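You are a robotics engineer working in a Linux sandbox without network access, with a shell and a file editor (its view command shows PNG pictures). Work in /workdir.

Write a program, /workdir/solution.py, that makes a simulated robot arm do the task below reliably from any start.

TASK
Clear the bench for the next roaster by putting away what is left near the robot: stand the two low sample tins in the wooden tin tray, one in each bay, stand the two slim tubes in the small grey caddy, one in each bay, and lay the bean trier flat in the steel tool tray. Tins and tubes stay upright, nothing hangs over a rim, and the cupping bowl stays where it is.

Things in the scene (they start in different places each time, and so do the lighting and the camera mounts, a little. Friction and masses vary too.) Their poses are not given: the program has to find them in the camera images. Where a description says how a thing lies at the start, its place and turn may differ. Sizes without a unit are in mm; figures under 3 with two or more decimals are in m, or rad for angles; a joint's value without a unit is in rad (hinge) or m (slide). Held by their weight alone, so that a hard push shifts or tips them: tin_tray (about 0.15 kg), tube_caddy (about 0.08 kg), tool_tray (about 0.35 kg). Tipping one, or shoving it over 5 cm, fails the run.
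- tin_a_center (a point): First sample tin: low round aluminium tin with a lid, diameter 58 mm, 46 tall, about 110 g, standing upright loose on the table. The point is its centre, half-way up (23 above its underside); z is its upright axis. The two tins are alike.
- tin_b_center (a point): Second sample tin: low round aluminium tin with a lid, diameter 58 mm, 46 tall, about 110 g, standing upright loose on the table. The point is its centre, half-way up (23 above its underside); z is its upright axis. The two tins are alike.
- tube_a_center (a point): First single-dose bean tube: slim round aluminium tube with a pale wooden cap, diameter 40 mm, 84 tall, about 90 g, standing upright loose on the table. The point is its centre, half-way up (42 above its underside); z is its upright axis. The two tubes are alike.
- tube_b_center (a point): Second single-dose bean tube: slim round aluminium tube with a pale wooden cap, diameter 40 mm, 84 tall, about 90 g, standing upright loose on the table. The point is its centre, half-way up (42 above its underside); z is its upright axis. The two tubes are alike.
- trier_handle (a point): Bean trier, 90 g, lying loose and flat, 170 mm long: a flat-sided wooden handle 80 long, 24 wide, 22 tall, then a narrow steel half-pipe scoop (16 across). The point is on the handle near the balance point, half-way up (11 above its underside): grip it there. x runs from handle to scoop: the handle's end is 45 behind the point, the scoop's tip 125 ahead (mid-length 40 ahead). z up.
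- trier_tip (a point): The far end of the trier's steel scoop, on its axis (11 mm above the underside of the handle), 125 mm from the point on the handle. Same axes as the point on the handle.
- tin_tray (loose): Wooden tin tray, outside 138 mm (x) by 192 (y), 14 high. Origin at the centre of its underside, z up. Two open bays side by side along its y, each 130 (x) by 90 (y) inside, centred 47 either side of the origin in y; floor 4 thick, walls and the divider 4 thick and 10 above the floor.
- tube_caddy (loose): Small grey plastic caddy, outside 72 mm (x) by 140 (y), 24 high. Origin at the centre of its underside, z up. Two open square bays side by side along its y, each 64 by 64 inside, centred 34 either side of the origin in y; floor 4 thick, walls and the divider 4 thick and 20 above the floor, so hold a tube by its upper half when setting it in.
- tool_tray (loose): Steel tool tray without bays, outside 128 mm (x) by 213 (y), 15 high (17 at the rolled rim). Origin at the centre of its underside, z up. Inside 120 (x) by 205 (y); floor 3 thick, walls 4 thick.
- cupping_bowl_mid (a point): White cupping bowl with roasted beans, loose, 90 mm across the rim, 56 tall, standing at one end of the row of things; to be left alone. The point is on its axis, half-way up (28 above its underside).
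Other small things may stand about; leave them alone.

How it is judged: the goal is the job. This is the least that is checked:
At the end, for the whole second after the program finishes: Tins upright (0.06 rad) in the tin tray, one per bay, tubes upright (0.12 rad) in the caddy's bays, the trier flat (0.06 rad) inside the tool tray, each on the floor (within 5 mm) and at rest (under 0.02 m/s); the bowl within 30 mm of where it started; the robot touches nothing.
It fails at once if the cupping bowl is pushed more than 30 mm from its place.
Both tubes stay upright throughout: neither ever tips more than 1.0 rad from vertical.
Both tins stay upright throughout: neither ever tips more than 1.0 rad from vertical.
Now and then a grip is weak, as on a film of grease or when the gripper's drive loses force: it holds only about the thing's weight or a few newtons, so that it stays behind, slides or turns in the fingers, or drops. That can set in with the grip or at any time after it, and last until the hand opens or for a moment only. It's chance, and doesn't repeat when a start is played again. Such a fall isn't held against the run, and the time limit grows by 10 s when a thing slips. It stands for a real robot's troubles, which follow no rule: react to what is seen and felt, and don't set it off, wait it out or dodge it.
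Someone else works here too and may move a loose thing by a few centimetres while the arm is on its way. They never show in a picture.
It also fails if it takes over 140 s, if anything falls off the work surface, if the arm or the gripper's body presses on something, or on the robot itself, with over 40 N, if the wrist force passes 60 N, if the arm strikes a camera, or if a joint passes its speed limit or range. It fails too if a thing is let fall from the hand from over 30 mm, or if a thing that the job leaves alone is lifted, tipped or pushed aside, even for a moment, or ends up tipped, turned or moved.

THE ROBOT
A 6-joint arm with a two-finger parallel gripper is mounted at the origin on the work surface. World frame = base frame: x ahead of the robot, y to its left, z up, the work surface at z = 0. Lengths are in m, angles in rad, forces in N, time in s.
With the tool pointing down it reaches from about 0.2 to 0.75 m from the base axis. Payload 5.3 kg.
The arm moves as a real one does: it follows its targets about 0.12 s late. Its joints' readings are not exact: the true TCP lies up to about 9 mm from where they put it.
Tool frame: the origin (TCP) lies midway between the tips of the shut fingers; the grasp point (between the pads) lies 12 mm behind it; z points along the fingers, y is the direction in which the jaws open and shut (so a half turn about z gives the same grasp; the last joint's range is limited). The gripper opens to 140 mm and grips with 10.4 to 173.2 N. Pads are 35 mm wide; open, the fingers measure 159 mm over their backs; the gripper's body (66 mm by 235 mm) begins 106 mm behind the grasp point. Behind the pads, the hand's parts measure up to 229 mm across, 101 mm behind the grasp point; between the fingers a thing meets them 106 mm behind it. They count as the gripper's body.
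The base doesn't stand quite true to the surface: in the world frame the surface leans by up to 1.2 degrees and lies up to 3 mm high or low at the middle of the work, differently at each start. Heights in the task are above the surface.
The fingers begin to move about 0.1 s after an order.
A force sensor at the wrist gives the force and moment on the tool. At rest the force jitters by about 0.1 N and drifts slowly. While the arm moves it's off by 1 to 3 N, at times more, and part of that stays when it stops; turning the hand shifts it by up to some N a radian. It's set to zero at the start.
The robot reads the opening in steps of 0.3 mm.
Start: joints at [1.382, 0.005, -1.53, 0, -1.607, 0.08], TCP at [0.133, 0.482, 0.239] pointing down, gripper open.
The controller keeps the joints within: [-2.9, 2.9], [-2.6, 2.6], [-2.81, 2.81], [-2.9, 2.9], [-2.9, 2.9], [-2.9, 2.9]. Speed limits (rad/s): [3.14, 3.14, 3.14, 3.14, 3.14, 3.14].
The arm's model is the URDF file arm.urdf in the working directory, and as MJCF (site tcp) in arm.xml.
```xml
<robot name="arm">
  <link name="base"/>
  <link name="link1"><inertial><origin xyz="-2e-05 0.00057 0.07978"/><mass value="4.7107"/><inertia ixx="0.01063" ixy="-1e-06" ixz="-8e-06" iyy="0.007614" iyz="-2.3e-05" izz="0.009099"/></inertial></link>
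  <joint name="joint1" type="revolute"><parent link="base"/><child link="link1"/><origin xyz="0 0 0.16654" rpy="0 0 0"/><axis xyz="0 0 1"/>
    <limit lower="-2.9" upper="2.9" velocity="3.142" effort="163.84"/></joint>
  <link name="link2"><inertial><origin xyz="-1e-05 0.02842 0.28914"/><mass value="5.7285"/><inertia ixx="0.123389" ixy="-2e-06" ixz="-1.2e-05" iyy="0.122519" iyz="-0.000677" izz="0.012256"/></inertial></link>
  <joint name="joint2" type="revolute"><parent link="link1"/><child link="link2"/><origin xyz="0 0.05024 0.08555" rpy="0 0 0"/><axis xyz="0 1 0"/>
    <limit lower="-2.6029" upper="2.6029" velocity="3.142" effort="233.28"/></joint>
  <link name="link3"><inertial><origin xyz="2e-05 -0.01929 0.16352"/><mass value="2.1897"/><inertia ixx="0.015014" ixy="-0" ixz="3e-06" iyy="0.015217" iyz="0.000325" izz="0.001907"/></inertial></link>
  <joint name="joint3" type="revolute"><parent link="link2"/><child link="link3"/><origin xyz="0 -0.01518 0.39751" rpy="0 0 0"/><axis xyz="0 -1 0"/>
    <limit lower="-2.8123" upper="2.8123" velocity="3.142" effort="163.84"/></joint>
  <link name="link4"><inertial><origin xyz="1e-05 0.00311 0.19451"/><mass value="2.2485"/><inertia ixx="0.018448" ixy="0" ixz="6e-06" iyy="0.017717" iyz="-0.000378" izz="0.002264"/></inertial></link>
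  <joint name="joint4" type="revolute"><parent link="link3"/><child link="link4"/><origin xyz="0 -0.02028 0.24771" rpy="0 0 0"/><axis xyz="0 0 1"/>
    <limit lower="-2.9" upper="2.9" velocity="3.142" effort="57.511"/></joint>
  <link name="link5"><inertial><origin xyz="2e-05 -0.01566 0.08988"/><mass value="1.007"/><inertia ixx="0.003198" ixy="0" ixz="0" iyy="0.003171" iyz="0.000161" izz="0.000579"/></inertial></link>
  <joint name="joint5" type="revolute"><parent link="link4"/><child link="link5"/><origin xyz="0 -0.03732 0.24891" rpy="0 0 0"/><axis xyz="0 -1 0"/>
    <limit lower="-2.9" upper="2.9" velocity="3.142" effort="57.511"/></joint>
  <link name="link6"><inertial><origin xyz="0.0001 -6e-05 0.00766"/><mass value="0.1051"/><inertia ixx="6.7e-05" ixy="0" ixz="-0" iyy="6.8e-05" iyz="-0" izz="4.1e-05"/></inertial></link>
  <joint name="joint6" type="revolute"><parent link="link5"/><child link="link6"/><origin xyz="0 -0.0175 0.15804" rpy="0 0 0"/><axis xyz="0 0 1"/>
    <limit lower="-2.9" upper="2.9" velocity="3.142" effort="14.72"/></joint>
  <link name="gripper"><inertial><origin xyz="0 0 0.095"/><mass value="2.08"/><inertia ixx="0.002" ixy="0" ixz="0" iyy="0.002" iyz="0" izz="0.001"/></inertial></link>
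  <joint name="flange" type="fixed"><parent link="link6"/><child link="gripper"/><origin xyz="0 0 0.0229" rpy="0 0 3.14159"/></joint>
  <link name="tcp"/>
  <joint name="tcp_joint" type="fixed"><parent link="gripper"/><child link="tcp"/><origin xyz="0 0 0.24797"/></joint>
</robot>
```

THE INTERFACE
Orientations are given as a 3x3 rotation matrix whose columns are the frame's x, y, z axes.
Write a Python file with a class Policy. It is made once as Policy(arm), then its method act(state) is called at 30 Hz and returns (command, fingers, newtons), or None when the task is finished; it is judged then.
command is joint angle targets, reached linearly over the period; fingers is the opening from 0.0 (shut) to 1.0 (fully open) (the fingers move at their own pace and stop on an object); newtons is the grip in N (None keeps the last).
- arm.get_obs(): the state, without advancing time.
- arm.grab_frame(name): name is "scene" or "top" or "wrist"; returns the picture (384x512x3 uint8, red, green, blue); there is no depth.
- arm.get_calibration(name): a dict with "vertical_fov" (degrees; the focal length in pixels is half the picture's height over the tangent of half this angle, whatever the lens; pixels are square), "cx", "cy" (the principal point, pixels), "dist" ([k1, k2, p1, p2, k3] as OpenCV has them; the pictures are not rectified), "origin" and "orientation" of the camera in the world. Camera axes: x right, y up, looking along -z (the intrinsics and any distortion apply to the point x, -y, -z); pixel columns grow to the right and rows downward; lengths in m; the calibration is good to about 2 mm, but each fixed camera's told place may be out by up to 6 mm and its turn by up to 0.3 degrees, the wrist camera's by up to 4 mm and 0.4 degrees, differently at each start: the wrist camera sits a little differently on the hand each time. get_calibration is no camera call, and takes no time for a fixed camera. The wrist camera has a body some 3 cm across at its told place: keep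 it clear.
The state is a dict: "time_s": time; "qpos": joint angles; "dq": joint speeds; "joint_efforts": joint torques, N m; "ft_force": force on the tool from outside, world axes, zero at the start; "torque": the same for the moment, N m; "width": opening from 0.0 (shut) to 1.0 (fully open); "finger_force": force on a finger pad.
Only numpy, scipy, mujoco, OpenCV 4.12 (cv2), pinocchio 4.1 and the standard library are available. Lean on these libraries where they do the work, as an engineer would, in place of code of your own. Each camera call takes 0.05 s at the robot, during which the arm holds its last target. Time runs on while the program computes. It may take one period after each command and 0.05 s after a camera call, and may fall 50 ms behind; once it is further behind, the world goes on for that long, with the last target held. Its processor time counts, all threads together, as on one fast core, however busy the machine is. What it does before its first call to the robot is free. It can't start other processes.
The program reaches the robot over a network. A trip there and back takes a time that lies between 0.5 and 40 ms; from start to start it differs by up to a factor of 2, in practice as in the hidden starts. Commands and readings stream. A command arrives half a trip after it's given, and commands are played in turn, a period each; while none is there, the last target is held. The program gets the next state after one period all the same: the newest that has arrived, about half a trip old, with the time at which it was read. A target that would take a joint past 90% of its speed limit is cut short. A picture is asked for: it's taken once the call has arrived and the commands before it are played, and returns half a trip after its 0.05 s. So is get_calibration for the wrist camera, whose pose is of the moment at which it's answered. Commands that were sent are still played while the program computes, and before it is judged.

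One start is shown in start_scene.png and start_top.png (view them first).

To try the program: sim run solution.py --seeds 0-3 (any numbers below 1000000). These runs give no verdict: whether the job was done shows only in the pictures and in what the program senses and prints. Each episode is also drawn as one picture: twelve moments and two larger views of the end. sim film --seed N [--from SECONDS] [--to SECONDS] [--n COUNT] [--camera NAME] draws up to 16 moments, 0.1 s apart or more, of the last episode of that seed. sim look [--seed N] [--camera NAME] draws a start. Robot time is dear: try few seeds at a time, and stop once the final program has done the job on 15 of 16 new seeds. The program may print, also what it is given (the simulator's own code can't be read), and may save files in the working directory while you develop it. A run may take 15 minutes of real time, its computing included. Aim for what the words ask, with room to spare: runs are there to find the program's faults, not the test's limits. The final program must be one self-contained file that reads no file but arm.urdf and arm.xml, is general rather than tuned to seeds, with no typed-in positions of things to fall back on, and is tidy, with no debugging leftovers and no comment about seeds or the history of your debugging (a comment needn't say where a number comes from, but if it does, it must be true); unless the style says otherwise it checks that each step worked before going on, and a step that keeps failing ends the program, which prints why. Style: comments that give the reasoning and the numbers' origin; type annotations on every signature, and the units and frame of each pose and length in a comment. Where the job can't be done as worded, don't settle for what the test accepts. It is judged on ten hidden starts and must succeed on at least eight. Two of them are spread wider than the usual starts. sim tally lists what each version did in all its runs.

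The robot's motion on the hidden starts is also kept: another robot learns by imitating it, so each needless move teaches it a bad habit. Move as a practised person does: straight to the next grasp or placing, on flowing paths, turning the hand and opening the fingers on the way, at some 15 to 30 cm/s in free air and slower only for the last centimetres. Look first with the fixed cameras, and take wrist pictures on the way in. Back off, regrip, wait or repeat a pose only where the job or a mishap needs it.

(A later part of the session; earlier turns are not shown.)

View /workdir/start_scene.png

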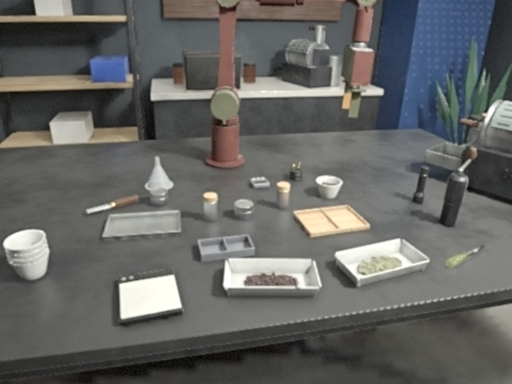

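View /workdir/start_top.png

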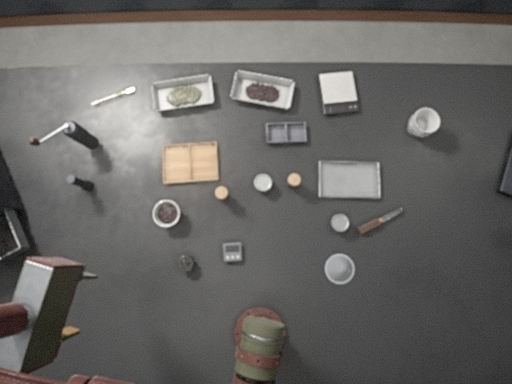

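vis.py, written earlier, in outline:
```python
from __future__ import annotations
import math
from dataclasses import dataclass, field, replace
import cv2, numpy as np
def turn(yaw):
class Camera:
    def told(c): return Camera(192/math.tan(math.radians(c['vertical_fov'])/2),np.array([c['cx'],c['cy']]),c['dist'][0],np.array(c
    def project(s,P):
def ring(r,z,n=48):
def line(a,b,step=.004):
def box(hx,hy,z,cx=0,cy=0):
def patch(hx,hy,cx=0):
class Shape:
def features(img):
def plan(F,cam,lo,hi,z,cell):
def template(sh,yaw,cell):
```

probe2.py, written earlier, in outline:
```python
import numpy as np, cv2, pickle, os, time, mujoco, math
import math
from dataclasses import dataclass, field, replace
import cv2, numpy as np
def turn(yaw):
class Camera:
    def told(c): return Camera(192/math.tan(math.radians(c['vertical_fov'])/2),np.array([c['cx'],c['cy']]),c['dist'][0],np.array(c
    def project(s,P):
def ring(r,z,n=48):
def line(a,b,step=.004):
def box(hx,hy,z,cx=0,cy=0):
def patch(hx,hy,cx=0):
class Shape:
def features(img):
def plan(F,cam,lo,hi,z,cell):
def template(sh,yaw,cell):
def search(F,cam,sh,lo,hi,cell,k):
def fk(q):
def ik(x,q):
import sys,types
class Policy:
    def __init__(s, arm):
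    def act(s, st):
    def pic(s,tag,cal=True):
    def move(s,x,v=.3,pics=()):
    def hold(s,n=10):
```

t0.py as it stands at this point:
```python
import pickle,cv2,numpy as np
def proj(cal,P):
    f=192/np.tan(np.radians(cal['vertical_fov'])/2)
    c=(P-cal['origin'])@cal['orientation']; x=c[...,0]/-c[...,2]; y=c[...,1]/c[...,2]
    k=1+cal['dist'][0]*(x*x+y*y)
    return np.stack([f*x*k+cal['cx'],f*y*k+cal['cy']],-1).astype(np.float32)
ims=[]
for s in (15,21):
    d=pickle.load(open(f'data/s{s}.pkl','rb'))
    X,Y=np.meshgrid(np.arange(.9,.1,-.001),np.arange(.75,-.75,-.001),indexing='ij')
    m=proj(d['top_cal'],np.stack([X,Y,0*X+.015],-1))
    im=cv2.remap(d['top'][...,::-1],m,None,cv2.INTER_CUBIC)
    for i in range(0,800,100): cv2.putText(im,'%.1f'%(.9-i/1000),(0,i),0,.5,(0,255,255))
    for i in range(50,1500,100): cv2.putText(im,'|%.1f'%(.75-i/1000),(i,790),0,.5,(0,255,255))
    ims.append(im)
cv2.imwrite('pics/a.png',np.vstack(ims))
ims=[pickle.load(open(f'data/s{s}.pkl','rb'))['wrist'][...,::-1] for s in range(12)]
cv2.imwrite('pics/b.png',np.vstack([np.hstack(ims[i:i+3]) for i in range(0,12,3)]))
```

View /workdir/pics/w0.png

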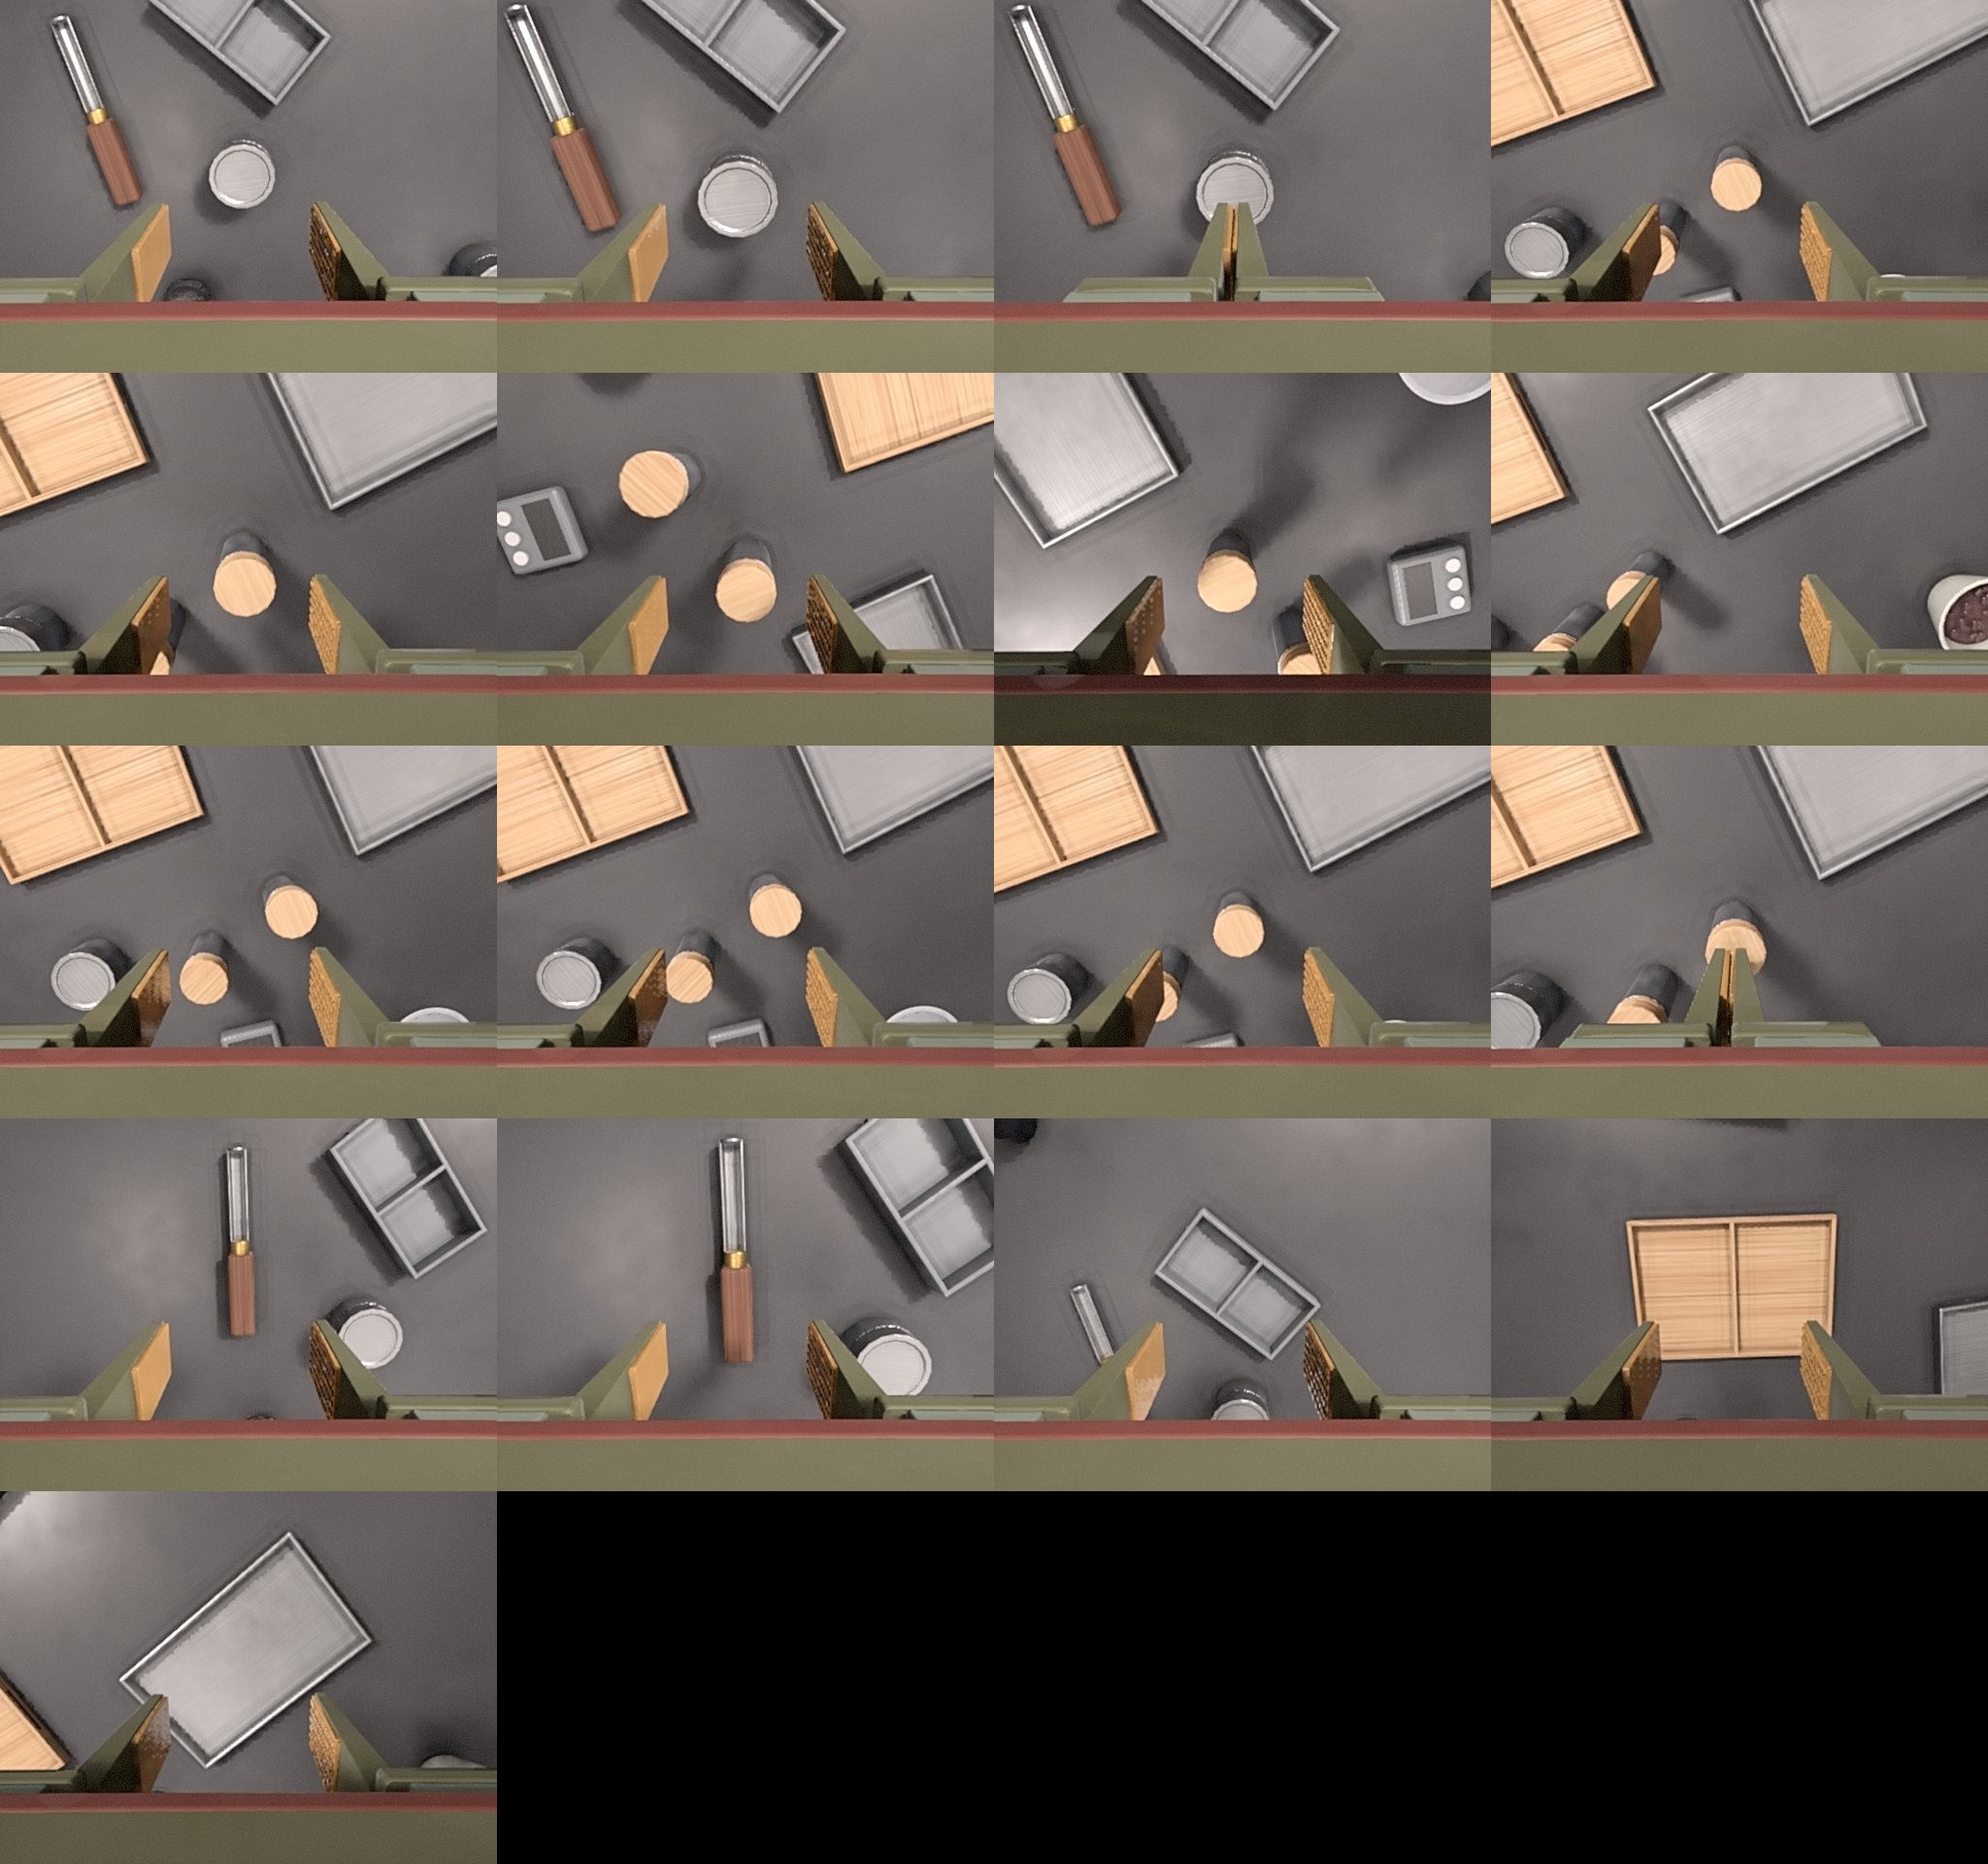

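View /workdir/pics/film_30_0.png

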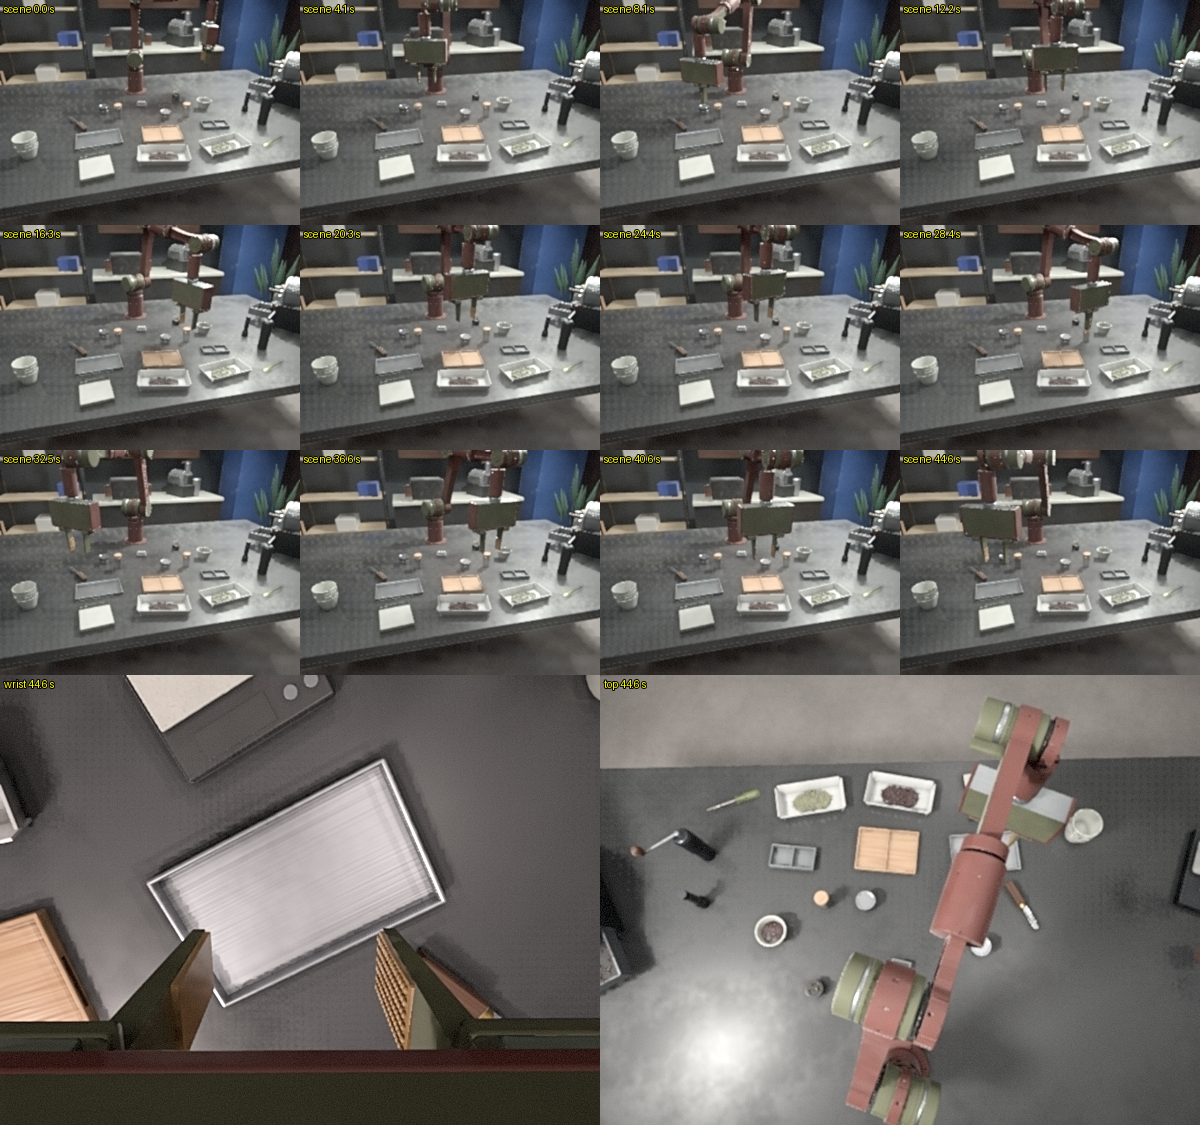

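```bash
cd /workdir; cat > cal.py <<'E'
import pickle,cv2,numpy as np,glob
from vis import *
from probe2 import fk
np.set_printoptions(precision=4,suppress=True,linewidth=200)
def offsets(img,px,nrm,reach):
    s=np.arange(-reach-1,reach+1.01,.5)
    m=(px[:,None]+s[None,:,None]*nrm[:,None]).astype(np.float32)
    prof=cv2.remap(img,m,None,cv2.INTER_LINEAR,borderMode=cv2.BORDER_REPLICATE)
    g=np.linalg.norm(prof[:,2:]-prof[:,:-2],axis=2); s=s[1:-1]
    c=g[:,1:-1]; pk=(c>=g[:,:-2])&(c>g[:,2:])
    w=c*pk*np.exp(-.5*(s[1:-1]/reach)**2); i=w.argmax(1)+1; r=np.arange(len(px))
    a,b,c=g[r,i-1],g[r,i],g[r,i+1]
    return s[i]+.25*(a-c)/np.minimum(a-2*b+c,-1e-6), (b>4)&(w.max(1)>0)
def fit(img,draw,sig,reaches):
    p=np.zeros(len(sig)); 
    for R in reaches:
        px,ahead=draw(p); t=ahead-px; n=t[:,::-1]*(1,-1)/np.linalg.norm(t,axis=1,keepdims=True)
        J=np.stack([((draw(p+e*1e-5)[0]-px)*n).sum(1)/1e-5 for e in np.eye(len(p))],1)
        d,ok=offsets(img,px,n,R); ok&=(px[:,0]>3)&(px[:,0]<508)&(px[:,1]>3); d=np.where(ok,d,0); dp=np.zeros(len(p))
        for k in range(4):
            w=ok/(1+((d-J@dp)/(R/4))**2)/4
            dp=np.linalg.solve(J.T@(J*w[:,None])+np.diag(sig**-2.),J.T@(w*d)-p/sig**2)
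        p=p+dp
    return p,d-J@dp,ok,n
def smooth(im): return cv2.GaussianBlur(im.astype(np.float32),(0,0),.8)
def mounted(m,p): return replace(m,origin=m.origin+p[:3],axes=cv2.Rodrigues(p[3:])[0]@m.axes)
def told_mount(cal,q):
    p,R=fk(q); c=Camera.told(cal); return replace(c,origin=R.T@(c.origin-p),axes=R.T@c.axes)
def calib(im,m,S):
    E=np.vstack([line(a,b,.002) for a,b in S]); 
    def draw(p):
        c=mounted(m,p); return c.project(E[:,:3]),c.project(E[:,:3]+1e-4*E[:,3:])
    return fit(smooth(im),draw,np.array([.0025]*3+[.004]*3),(14,8,4,2,2)),E
if __name__=='__main__':
    S=[]
    for s in(-1,1): S+=[[(.011,s*.07,0),(-.015,s*.07,0)],[(-.0175,s*.07,-.003),(-.0175,s*.07,-.043)],[(.014,s*.0785,-.004),(.016,s*.083,-.088)]]
    S+=[[(.033,-.052,-.1316),(.033,.058,-.1316)]]; S=np.array(S)
    D=[pickle.load(open(f'data/s{s}.pkl','rb')) for s in range(24)]; m=told_mount(D[0]['wrist_cal'],D[0]['st']['qpos'])
    for it in range(6):
        r=[calib(d['wrist'],m,S) for d in D]; P=np.array([x[0][0] for x in r]); res=np.median([x[0][1] for x in r],0); n=r[0][0][3]
        print(P.mean(0),P.std(0),np.median(np.abs([x[0][1] for x in r]),1).round(2))
        if it==5: break
        k=0; mm=mounted(m,P.mean(0))
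        for j,(a,b) in enumerate(S.copy()):
            N=len(line(a,b,.002)); u=(np.arange(N)+.5)/N; c=np.polyfit(u,res[k:k+N],1)
            ax=[1,0,0,1,0,0,0][j] if j not in(2,5) else 1
            for e in(0,1):
                X=S[j,e]; dv=np.eye(3)[ax]*1e-4
                S[j,e]+=dv*np.polyval(c,e)/((mm.project(X+dv)-mm.project(X))@n[k])
            k+=N
    print(S.reshape(-1,6)); print(P); np.save('S.npy',S)
    ims=[]
    for i in (1,3,4,7):
        im=cv2.resize(D[i]['wrist'][190:350,:,::-1],None,fx=3,fy=3,interpolation=cv2.INTER_CUBIC)
        for b in mounted(m,P[i]).project(r[i][1][:,:3]): cv2.circle(im,(int(b[0]*3+1.5),int((b[1]-190)*3+1.5)),1,(255,0,0),-1)
        ims.append(im)
    cv2.imwrite('pics/a.png',np.vstack(ims))
E
python cal.py
```

View /workdir/pics/a.png

```text
[-0.0003  0.0002  0.0002  0.     -0.0011 -0.    ] [0.0013 0.0013 0.0018 0.0011 0.0014 0.0016] [0.42 0.38 0.43 0.44 0.49 0.4  0.35 0.46 0.42 0.44 0.41 0.43 0.31 0.37 0.64 0.2  0.33 0.93 0.35 0.7  0.26 0.41 0.33 0.27]
[-0.0004  0.0002  0.0002 -0.0001  0.0001  0.0001] [0.0014 0.0013 0.0019 0.0014 0.001  0.0018] [0.35 0.24 0.34 0.22 0.14 0.44 0.22 0.23 0.14 0.23 0.26 0.24 0.23 0.3  0.2  0.17 0.15 0.22 0.29 0.3  0.16 0.21 0.2  0.13]
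[-0.0005  0.0002  0.0002 -0.      0.0003 -0.0002] [0.0014 0.0013 0.0019 0.0017 0.0013 0.0019] [0.28 0.22 0.24 0.15 0.13 0.47 0.24 0.24 0.13 0.2  0.21 0.23 0.17 0.23 0.14 0.15 0.16 0.22 0.25 0.19 0.21 0.22 0.21 0.15]
[-0.0004  0.0002  0.0002 -0.0001  0.0001 -0.0002] [0.0014 0.0013 0.0019 0.0018 0.0015 0.0019] [0.27 0.2  0.22 0.15 0.15 0.41 0.29 0.25 0.13 0.21 0.21 0.22 0.16 0.22 0.13 0.16 0.15 0.26 0.23 0.16 0.19 0.24 0.17 0.14]
[-0.0004  0.0002  0.0002 -0.0001 -0.     -0.0001] [0.0014 0.0013 0.0019 0.0018 0.0016 0.0019] [0.26 0.21 0.22 0.14 0.14 0.4  0.3  0.24 0.12 0.21 0.22 0.2  0.17 0.23 0.12 0.14 0.15 0.28 0.24 0.14 0.19 0.2  0.19 0.16]
[-0.0004  0.0002  0.0002 -0.0001 -0.0001 -0.0002] [0.0014 0.0013 0.0019 0.0017 0.0016 0.0017] [0.25 0.2  0.22 0.13 0.16 0.39 0.3  0.24 0.12 0.21 0.22 0.22 0.16 0.24 0.12 0.14 0.12 0.54 0.25 0.15 0.19 0.2  0.19 0.16]
[[ 0.011  -0.0707  0.     -0.015  -0.0707  0.    ]
 [-0.0189 -0.07   -0.003  -0.0188 -0.07   -0.043 ]
 [ 0.014  -0.0794 -0.004   0.016  -0.0826 -0.088 ]
 [ 0.011   0.0714  0.     -0.015   0.0714  0.    ]
 [-0.0157  0.07   -0.003  -0.0184  0.07   -0.043 ]
 [ 0.014   0.0792 -0.004   0.016   0.0825 -0.088 ]
 [ 0.033  -0.052  -0.1316  0.033   0.058  -0.1316]]
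[[ 0.0004 -0.0008  0.0007 -0.0028 -0.0005  0.0029]
 [ 0.      0.0025 -0.0002 -0.0028  0.0008  0.001 ]
 [ 0.0012 -0.0003 -0.0008  0.0028 -0.001  -0.0025]
 [-0.0019 -0.      0.0013 -0.0013 -0.0012  0.0022]
 [-0.0024 -0.0002  0.0039 -0.0014 -0.001   0.0021]
 [ 0.0027 -0.0007 -0.0059  0.0022  0.0034 -0.0024]
 [-0.0012 -0.0009  0.0018 -0.0019  0.0004  0.0025]
 [-0.0013  0.001  -0.0002 -0.001   0.0005  0.0009]
 [-0.0005  0.0016  0.0001  0.0012  0.0004 -0.0029]
 [-0.0013 -0.0012  0.001   0.0008 -0.0038 -0.0001]
 [ 0.0006  0.0023 -0.0025 -0.003   0.0008  0.001 ]
 [ 0.0016 -0.0008 -0.002   0.0017  0.0003 -0.0006]
 [-0.0026  0.0006  0.0018 -0.0007 -0.0005 -0.0004]
 [-0.0013 -0.0016  0.0017  0.0027 -0.0032 -0.001 ]
 [ 0.0004 -0.0005  0.     -0.0002 -0.0009  0.0005]
 [-0.0021  0.0035  0.001  -0.0021  0.0023 -0.001 ]
 [ 0.0005  0.0008  0.0012  0.0006  0.001  -0.0017]
 [ 0.0015 -0.0018  0.     -0.0002  0.0004  0.0012]
 [ 0.0008 -0.0001  0.0018 -0.0003  0.001  -0.0007]
 [-0.0003  0.0022 -0.0002  0.0009 -0.0024 -0.0033]
 [-0.0017  0.      0.0006 -0.0014  0.0013  0.0007]
 [-0.0025 -0.0001  0.0003  0.0011 -0.0009 -0.0019]
 [ 0.0001 -0.0002 -0.0021  0.0007  0.0001  0.0006]
 [-0.0005 -0.      0.0019  0.0019  0.0012 -0.0019]]
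```

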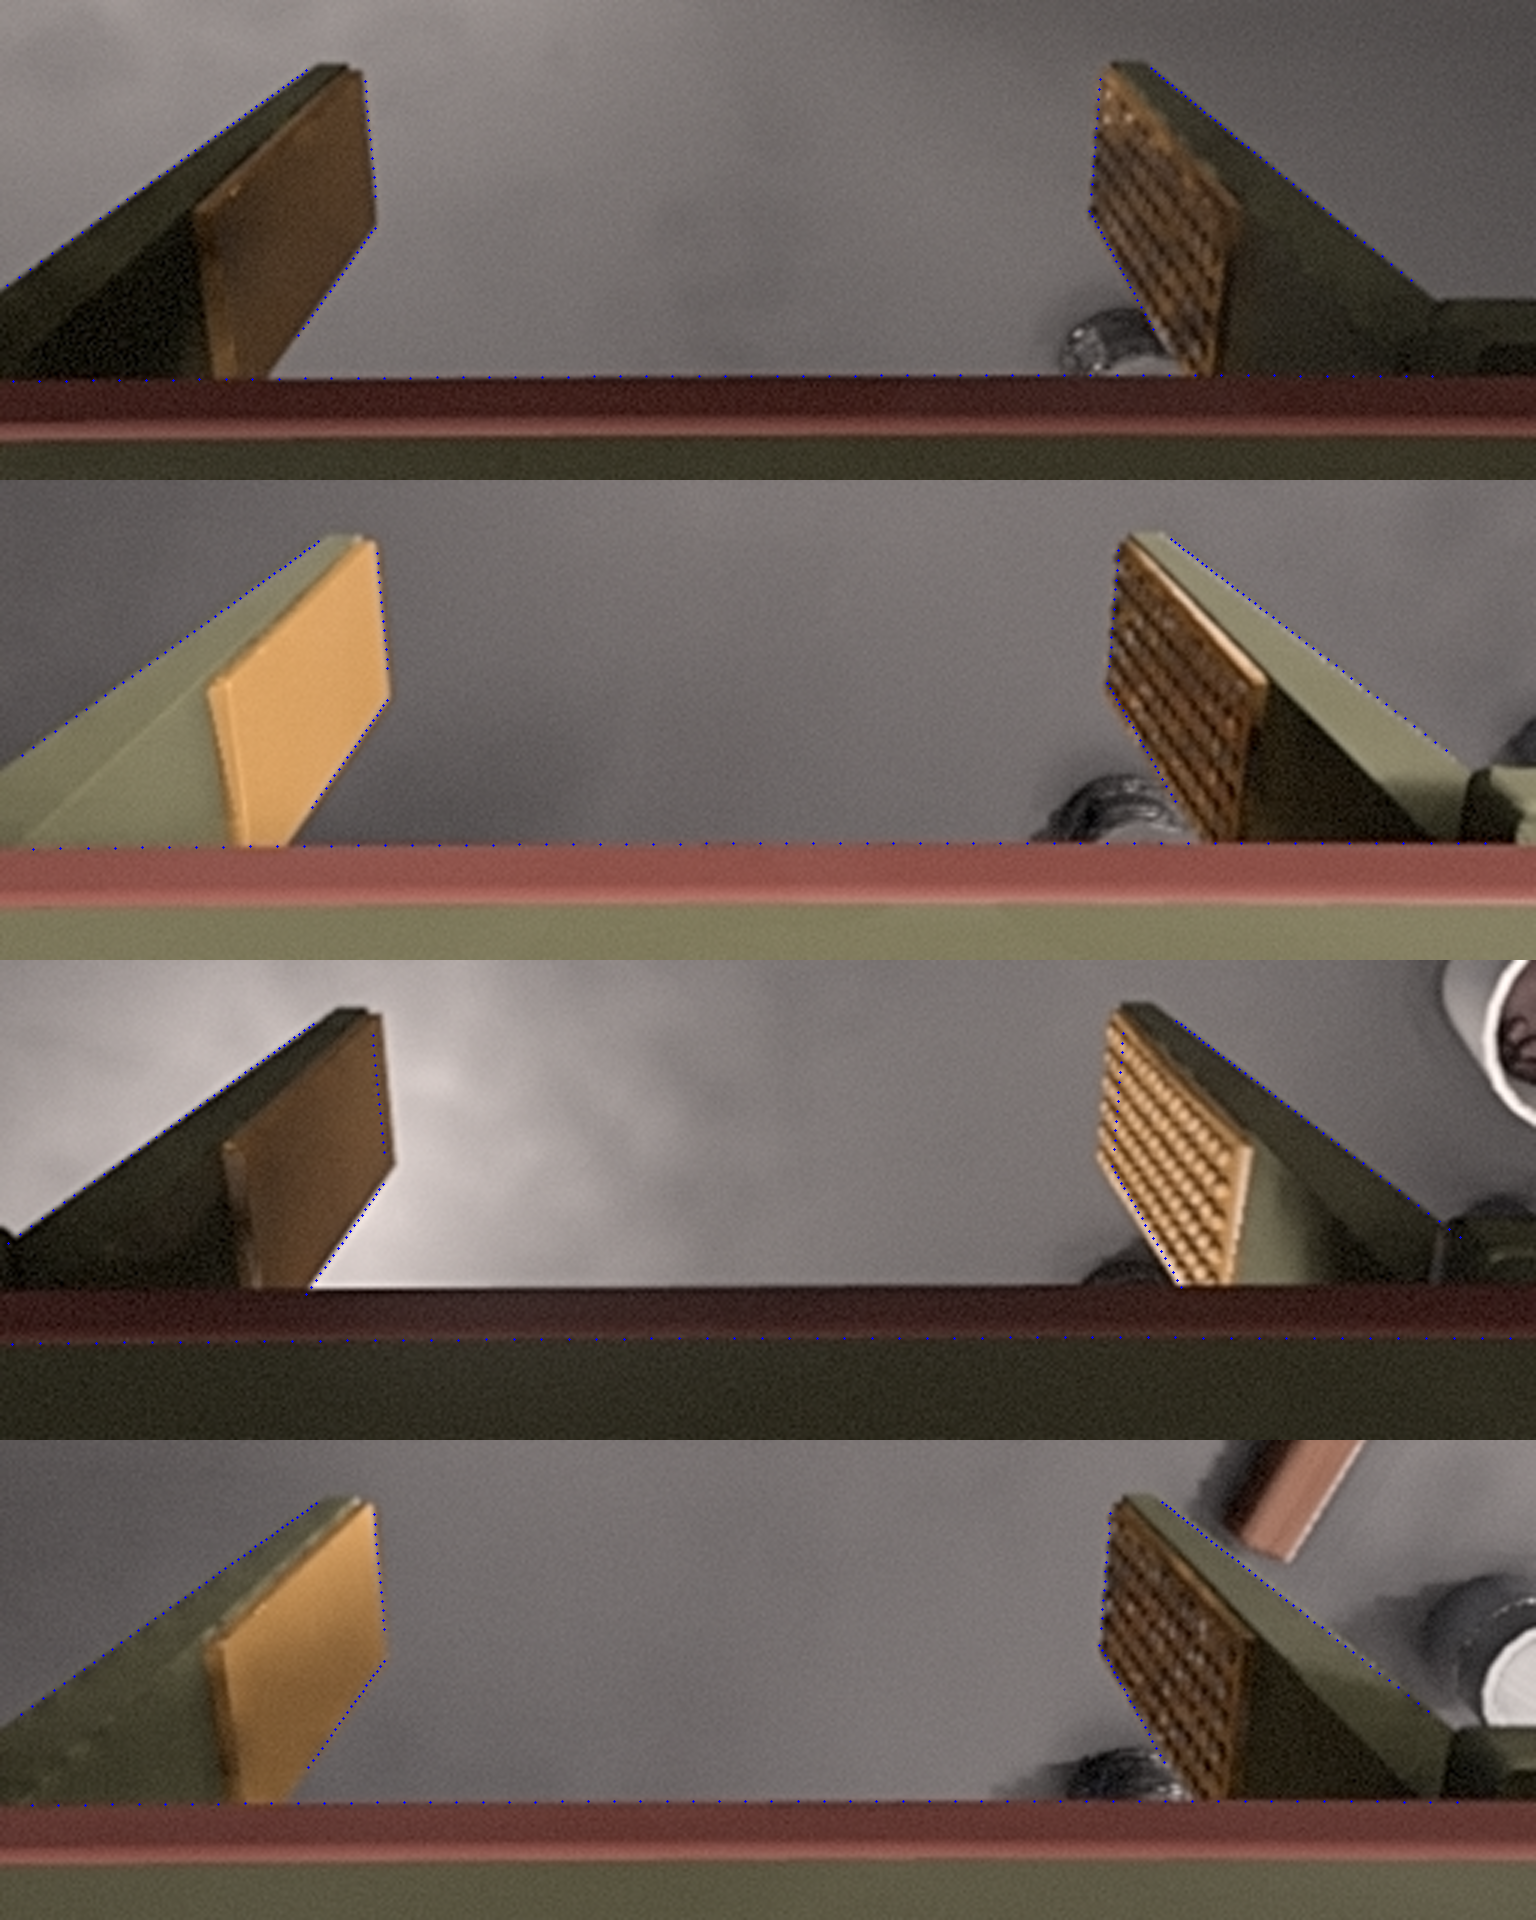

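```bash
cd /workdir; python - <<'E'
s=open('cal.py').read()
s=s.replace("def fit(img,draw,sig,reaches):\n    p=np.zeros(len(sig)); \n    for R in reaches:","def fit(passes,draw,sig):\n    p=np.zeros(len(sig)); \n    for img,R in passes:")
s=s.replace("prof=cv2.remap(img,m,None,cv2.INTER_LINEAR,borderMode=cv2.BORDER_REPLICATE)","prof=np.atleast_3d(cv2.remap(img,m,None,cv2.INTER_LINEAR,borderMode=cv2.BORDER_REPLICATE))")
s=s.replace("    return fit(smooth(im),draw,np.array([.0025]*3+[.004]*3),(14,8,4,2,2)),E","""    f=smooth(im); l=np.log(f+10); l-=l.mean(2,keepdims=True); l-=np.median(l[:180:4,::4],(0,1))
    col=(np.linalg.norm(l,axis=2)>.08).astype(np.uint8); col=cv2.morphologyEx(col,cv2.MORPH_CLOSE,np.ones((5,5)))
    col=smooth(col*100); calib.col=col
    return fit([(col,20),(col,10),(col,4),(f,2),(f,1.5)],draw,np.array([.0025]*3+[.004]*3)),E""")
s=s.replace("for it in range(6)","for it in range(5)").replace("it==5","it==4").replace("(1,3,4,7)","(4,5,17,15)")
s=s.replace("S+=[[(.033,-.052,-.1316),(.033,.058,-.1316)]]","S+=[[(.033,-.03,-.1316),(.033,.03,-.1316)]]")
s=s.replace("ims.append(im)","ims.append(im); calib(D[i]['wrist'],m,S); ims[-1]=np.hstack([im,np.dstack([cv2.resize(calib.col[190:350],(512,480))*2]*3).astype(np.uint8)])")
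open('cal.py','w').write(s)
E
python cal.py
```

View /workdir/pics/a.png

```text
[-0.0008  0.0004  0.     -0.0001 -0.0015 -0.0002] [0.0015 0.0012 0.0015 0.0008 0.001  0.0009] [0.45 0.45 0.24 0.38 0.28 0.29 0.29 0.31 0.22 0.29 0.45 0.32 0.21 0.42 0.37 0.15 0.3  0.33 0.33 0.47 0.17 0.47 0.48 0.23]
[-0.0009  0.0004  0.     -0.0001 -0.0003 -0.0001] [0.0015 0.0013 0.0015 0.0006 0.0011 0.0008] [0.35 0.15 0.17 0.27 0.15 0.24 0.14 0.31 0.18 0.31 0.2  0.22 0.2  0.26 0.17 0.19 0.11 0.27 0.18 0.24 0.15 0.29 0.28 0.16]
[-0.0009  0.0004  0.     -0.0005  0.      0.0002] [0.0015 0.0013 0.0015 0.001  0.0011 0.0011] [0.25 0.2  0.18 0.17 0.19 0.18 0.18 0.23 0.1  0.22 0.22 0.18 0.16 0.34 0.12 0.2  0.15 0.23 0.25 0.18 0.17 0.2  0.17 0.14]
[-0.0009  0.0004  0.     -0.0003 -0.     -0.    ] [0.0015 0.0013 0.0015 0.0013 0.0012 0.0013] [0.24 0.17 0.2  0.16 0.2  0.19 0.18 0.2  0.08 0.14 0.2  0.18 0.13 0.19 0.09 0.17 0.12 0.16 0.22 0.14 0.19 0.18 0.13 0.14]
[-0.0009  0.0004  0.     -0.0001  0.     -0.0003] [0.0015 0.0013 0.0015 0.0014 0.0012 0.0015] [0.22 0.19 0.21 0.16 0.22 0.19 0.16 0.21 0.11 0.15 0.19 0.17 0.12 0.2  0.09 0.19 0.12 0.2  0.2  0.13 0.17 0.18 0.15 0.14]
[[ 0.011  -0.0706  0.     -0.015  -0.0706  0.    ]
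 [-0.019  -0.07   -0.003  -0.0189 -0.07   -0.043 ]
 [ 0.014  -0.0795 -0.004   0.016  -0.0826 -0.088 ]
 [ 0.011   0.0704  0.     -0.015   0.0708  0.    ]
 [-0.0161  0.07   -0.003  -0.0185  0.07   -0.043 ]
 [ 0.014   0.0793 -0.004   0.016   0.0825 -0.088 ]
 [ 0.033  -0.03   -0.1316  0.033   0.03   -0.1316]]
[[ 0.0001 -0.0009  0.0009 -0.0013  0.0014  0.0011]
 [ 0.      0.0025 -0.0003 -0.002   0.0011  0.0005]
 [ 0.0011 -0.0002 -0.0008  0.0025 -0.0005 -0.0021]
 [-0.002  -0.0001  0.0014 -0.0007 -0.0002  0.0012]
 [-0.0023 -0.0001 -0.0035 -0.0019  0.0009  0.0026]
 [-0.0043 -0.0005 -0.0015  0.0015 -0.0023 -0.0015]
 [-0.0012 -0.001   0.0017 -0.001   0.0007  0.0016]
 [-0.0012  0.0011 -0.0003 -0.0009  0.0005  0.0004]
 [-0.0004  0.0017 -0.0001  0.0003 -0.0001 -0.0015]
 [-0.0016 -0.0011  0.0001  0.0006 -0.0016  0.0003]
 [ 0.0006  0.0024 -0.0025 -0.0024  0.0012  0.0008]
 [ 0.0015 -0.0008 -0.002   0.0014  0.0009 -0.    ]
 [-0.0026  0.0006  0.0018 -0.0004 -0.0001 -0.001 ]
 [-0.0014 -0.0015  0.0005  0.0012 -0.0018  0.0005]
 [ 0.0002 -0.0005  0.0001  0.0001  0.0001 -0.0002]
 [-0.0019  0.0036  0.0009 -0.0022  0.0015 -0.0008]
 [ 0.0006  0.0009  0.001  -0.0002  0.0008 -0.0007]
 [-0.0035  0.001   0.002   0.0008 -0.0028 -0.0025]
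 [ 0.0008 -0.      0.0017 -0.0007  0.0012  0.0003]
 [-0.0004  0.0022 -0.0001  0.0012 -0.0012 -0.0036]
 [-0.0016  0.0001  0.0004 -0.0022  0.0011  0.0018]
 [-0.0024 -0.0001  0.0001  0.0012 -0.001  -0.0021]
 [ 0.     -0.0003 -0.0021  0.0009  0.001  -0.0007]
 [-0.0003  0.0001  0.0017  0.0013  0.0004 -0.0013]]
```

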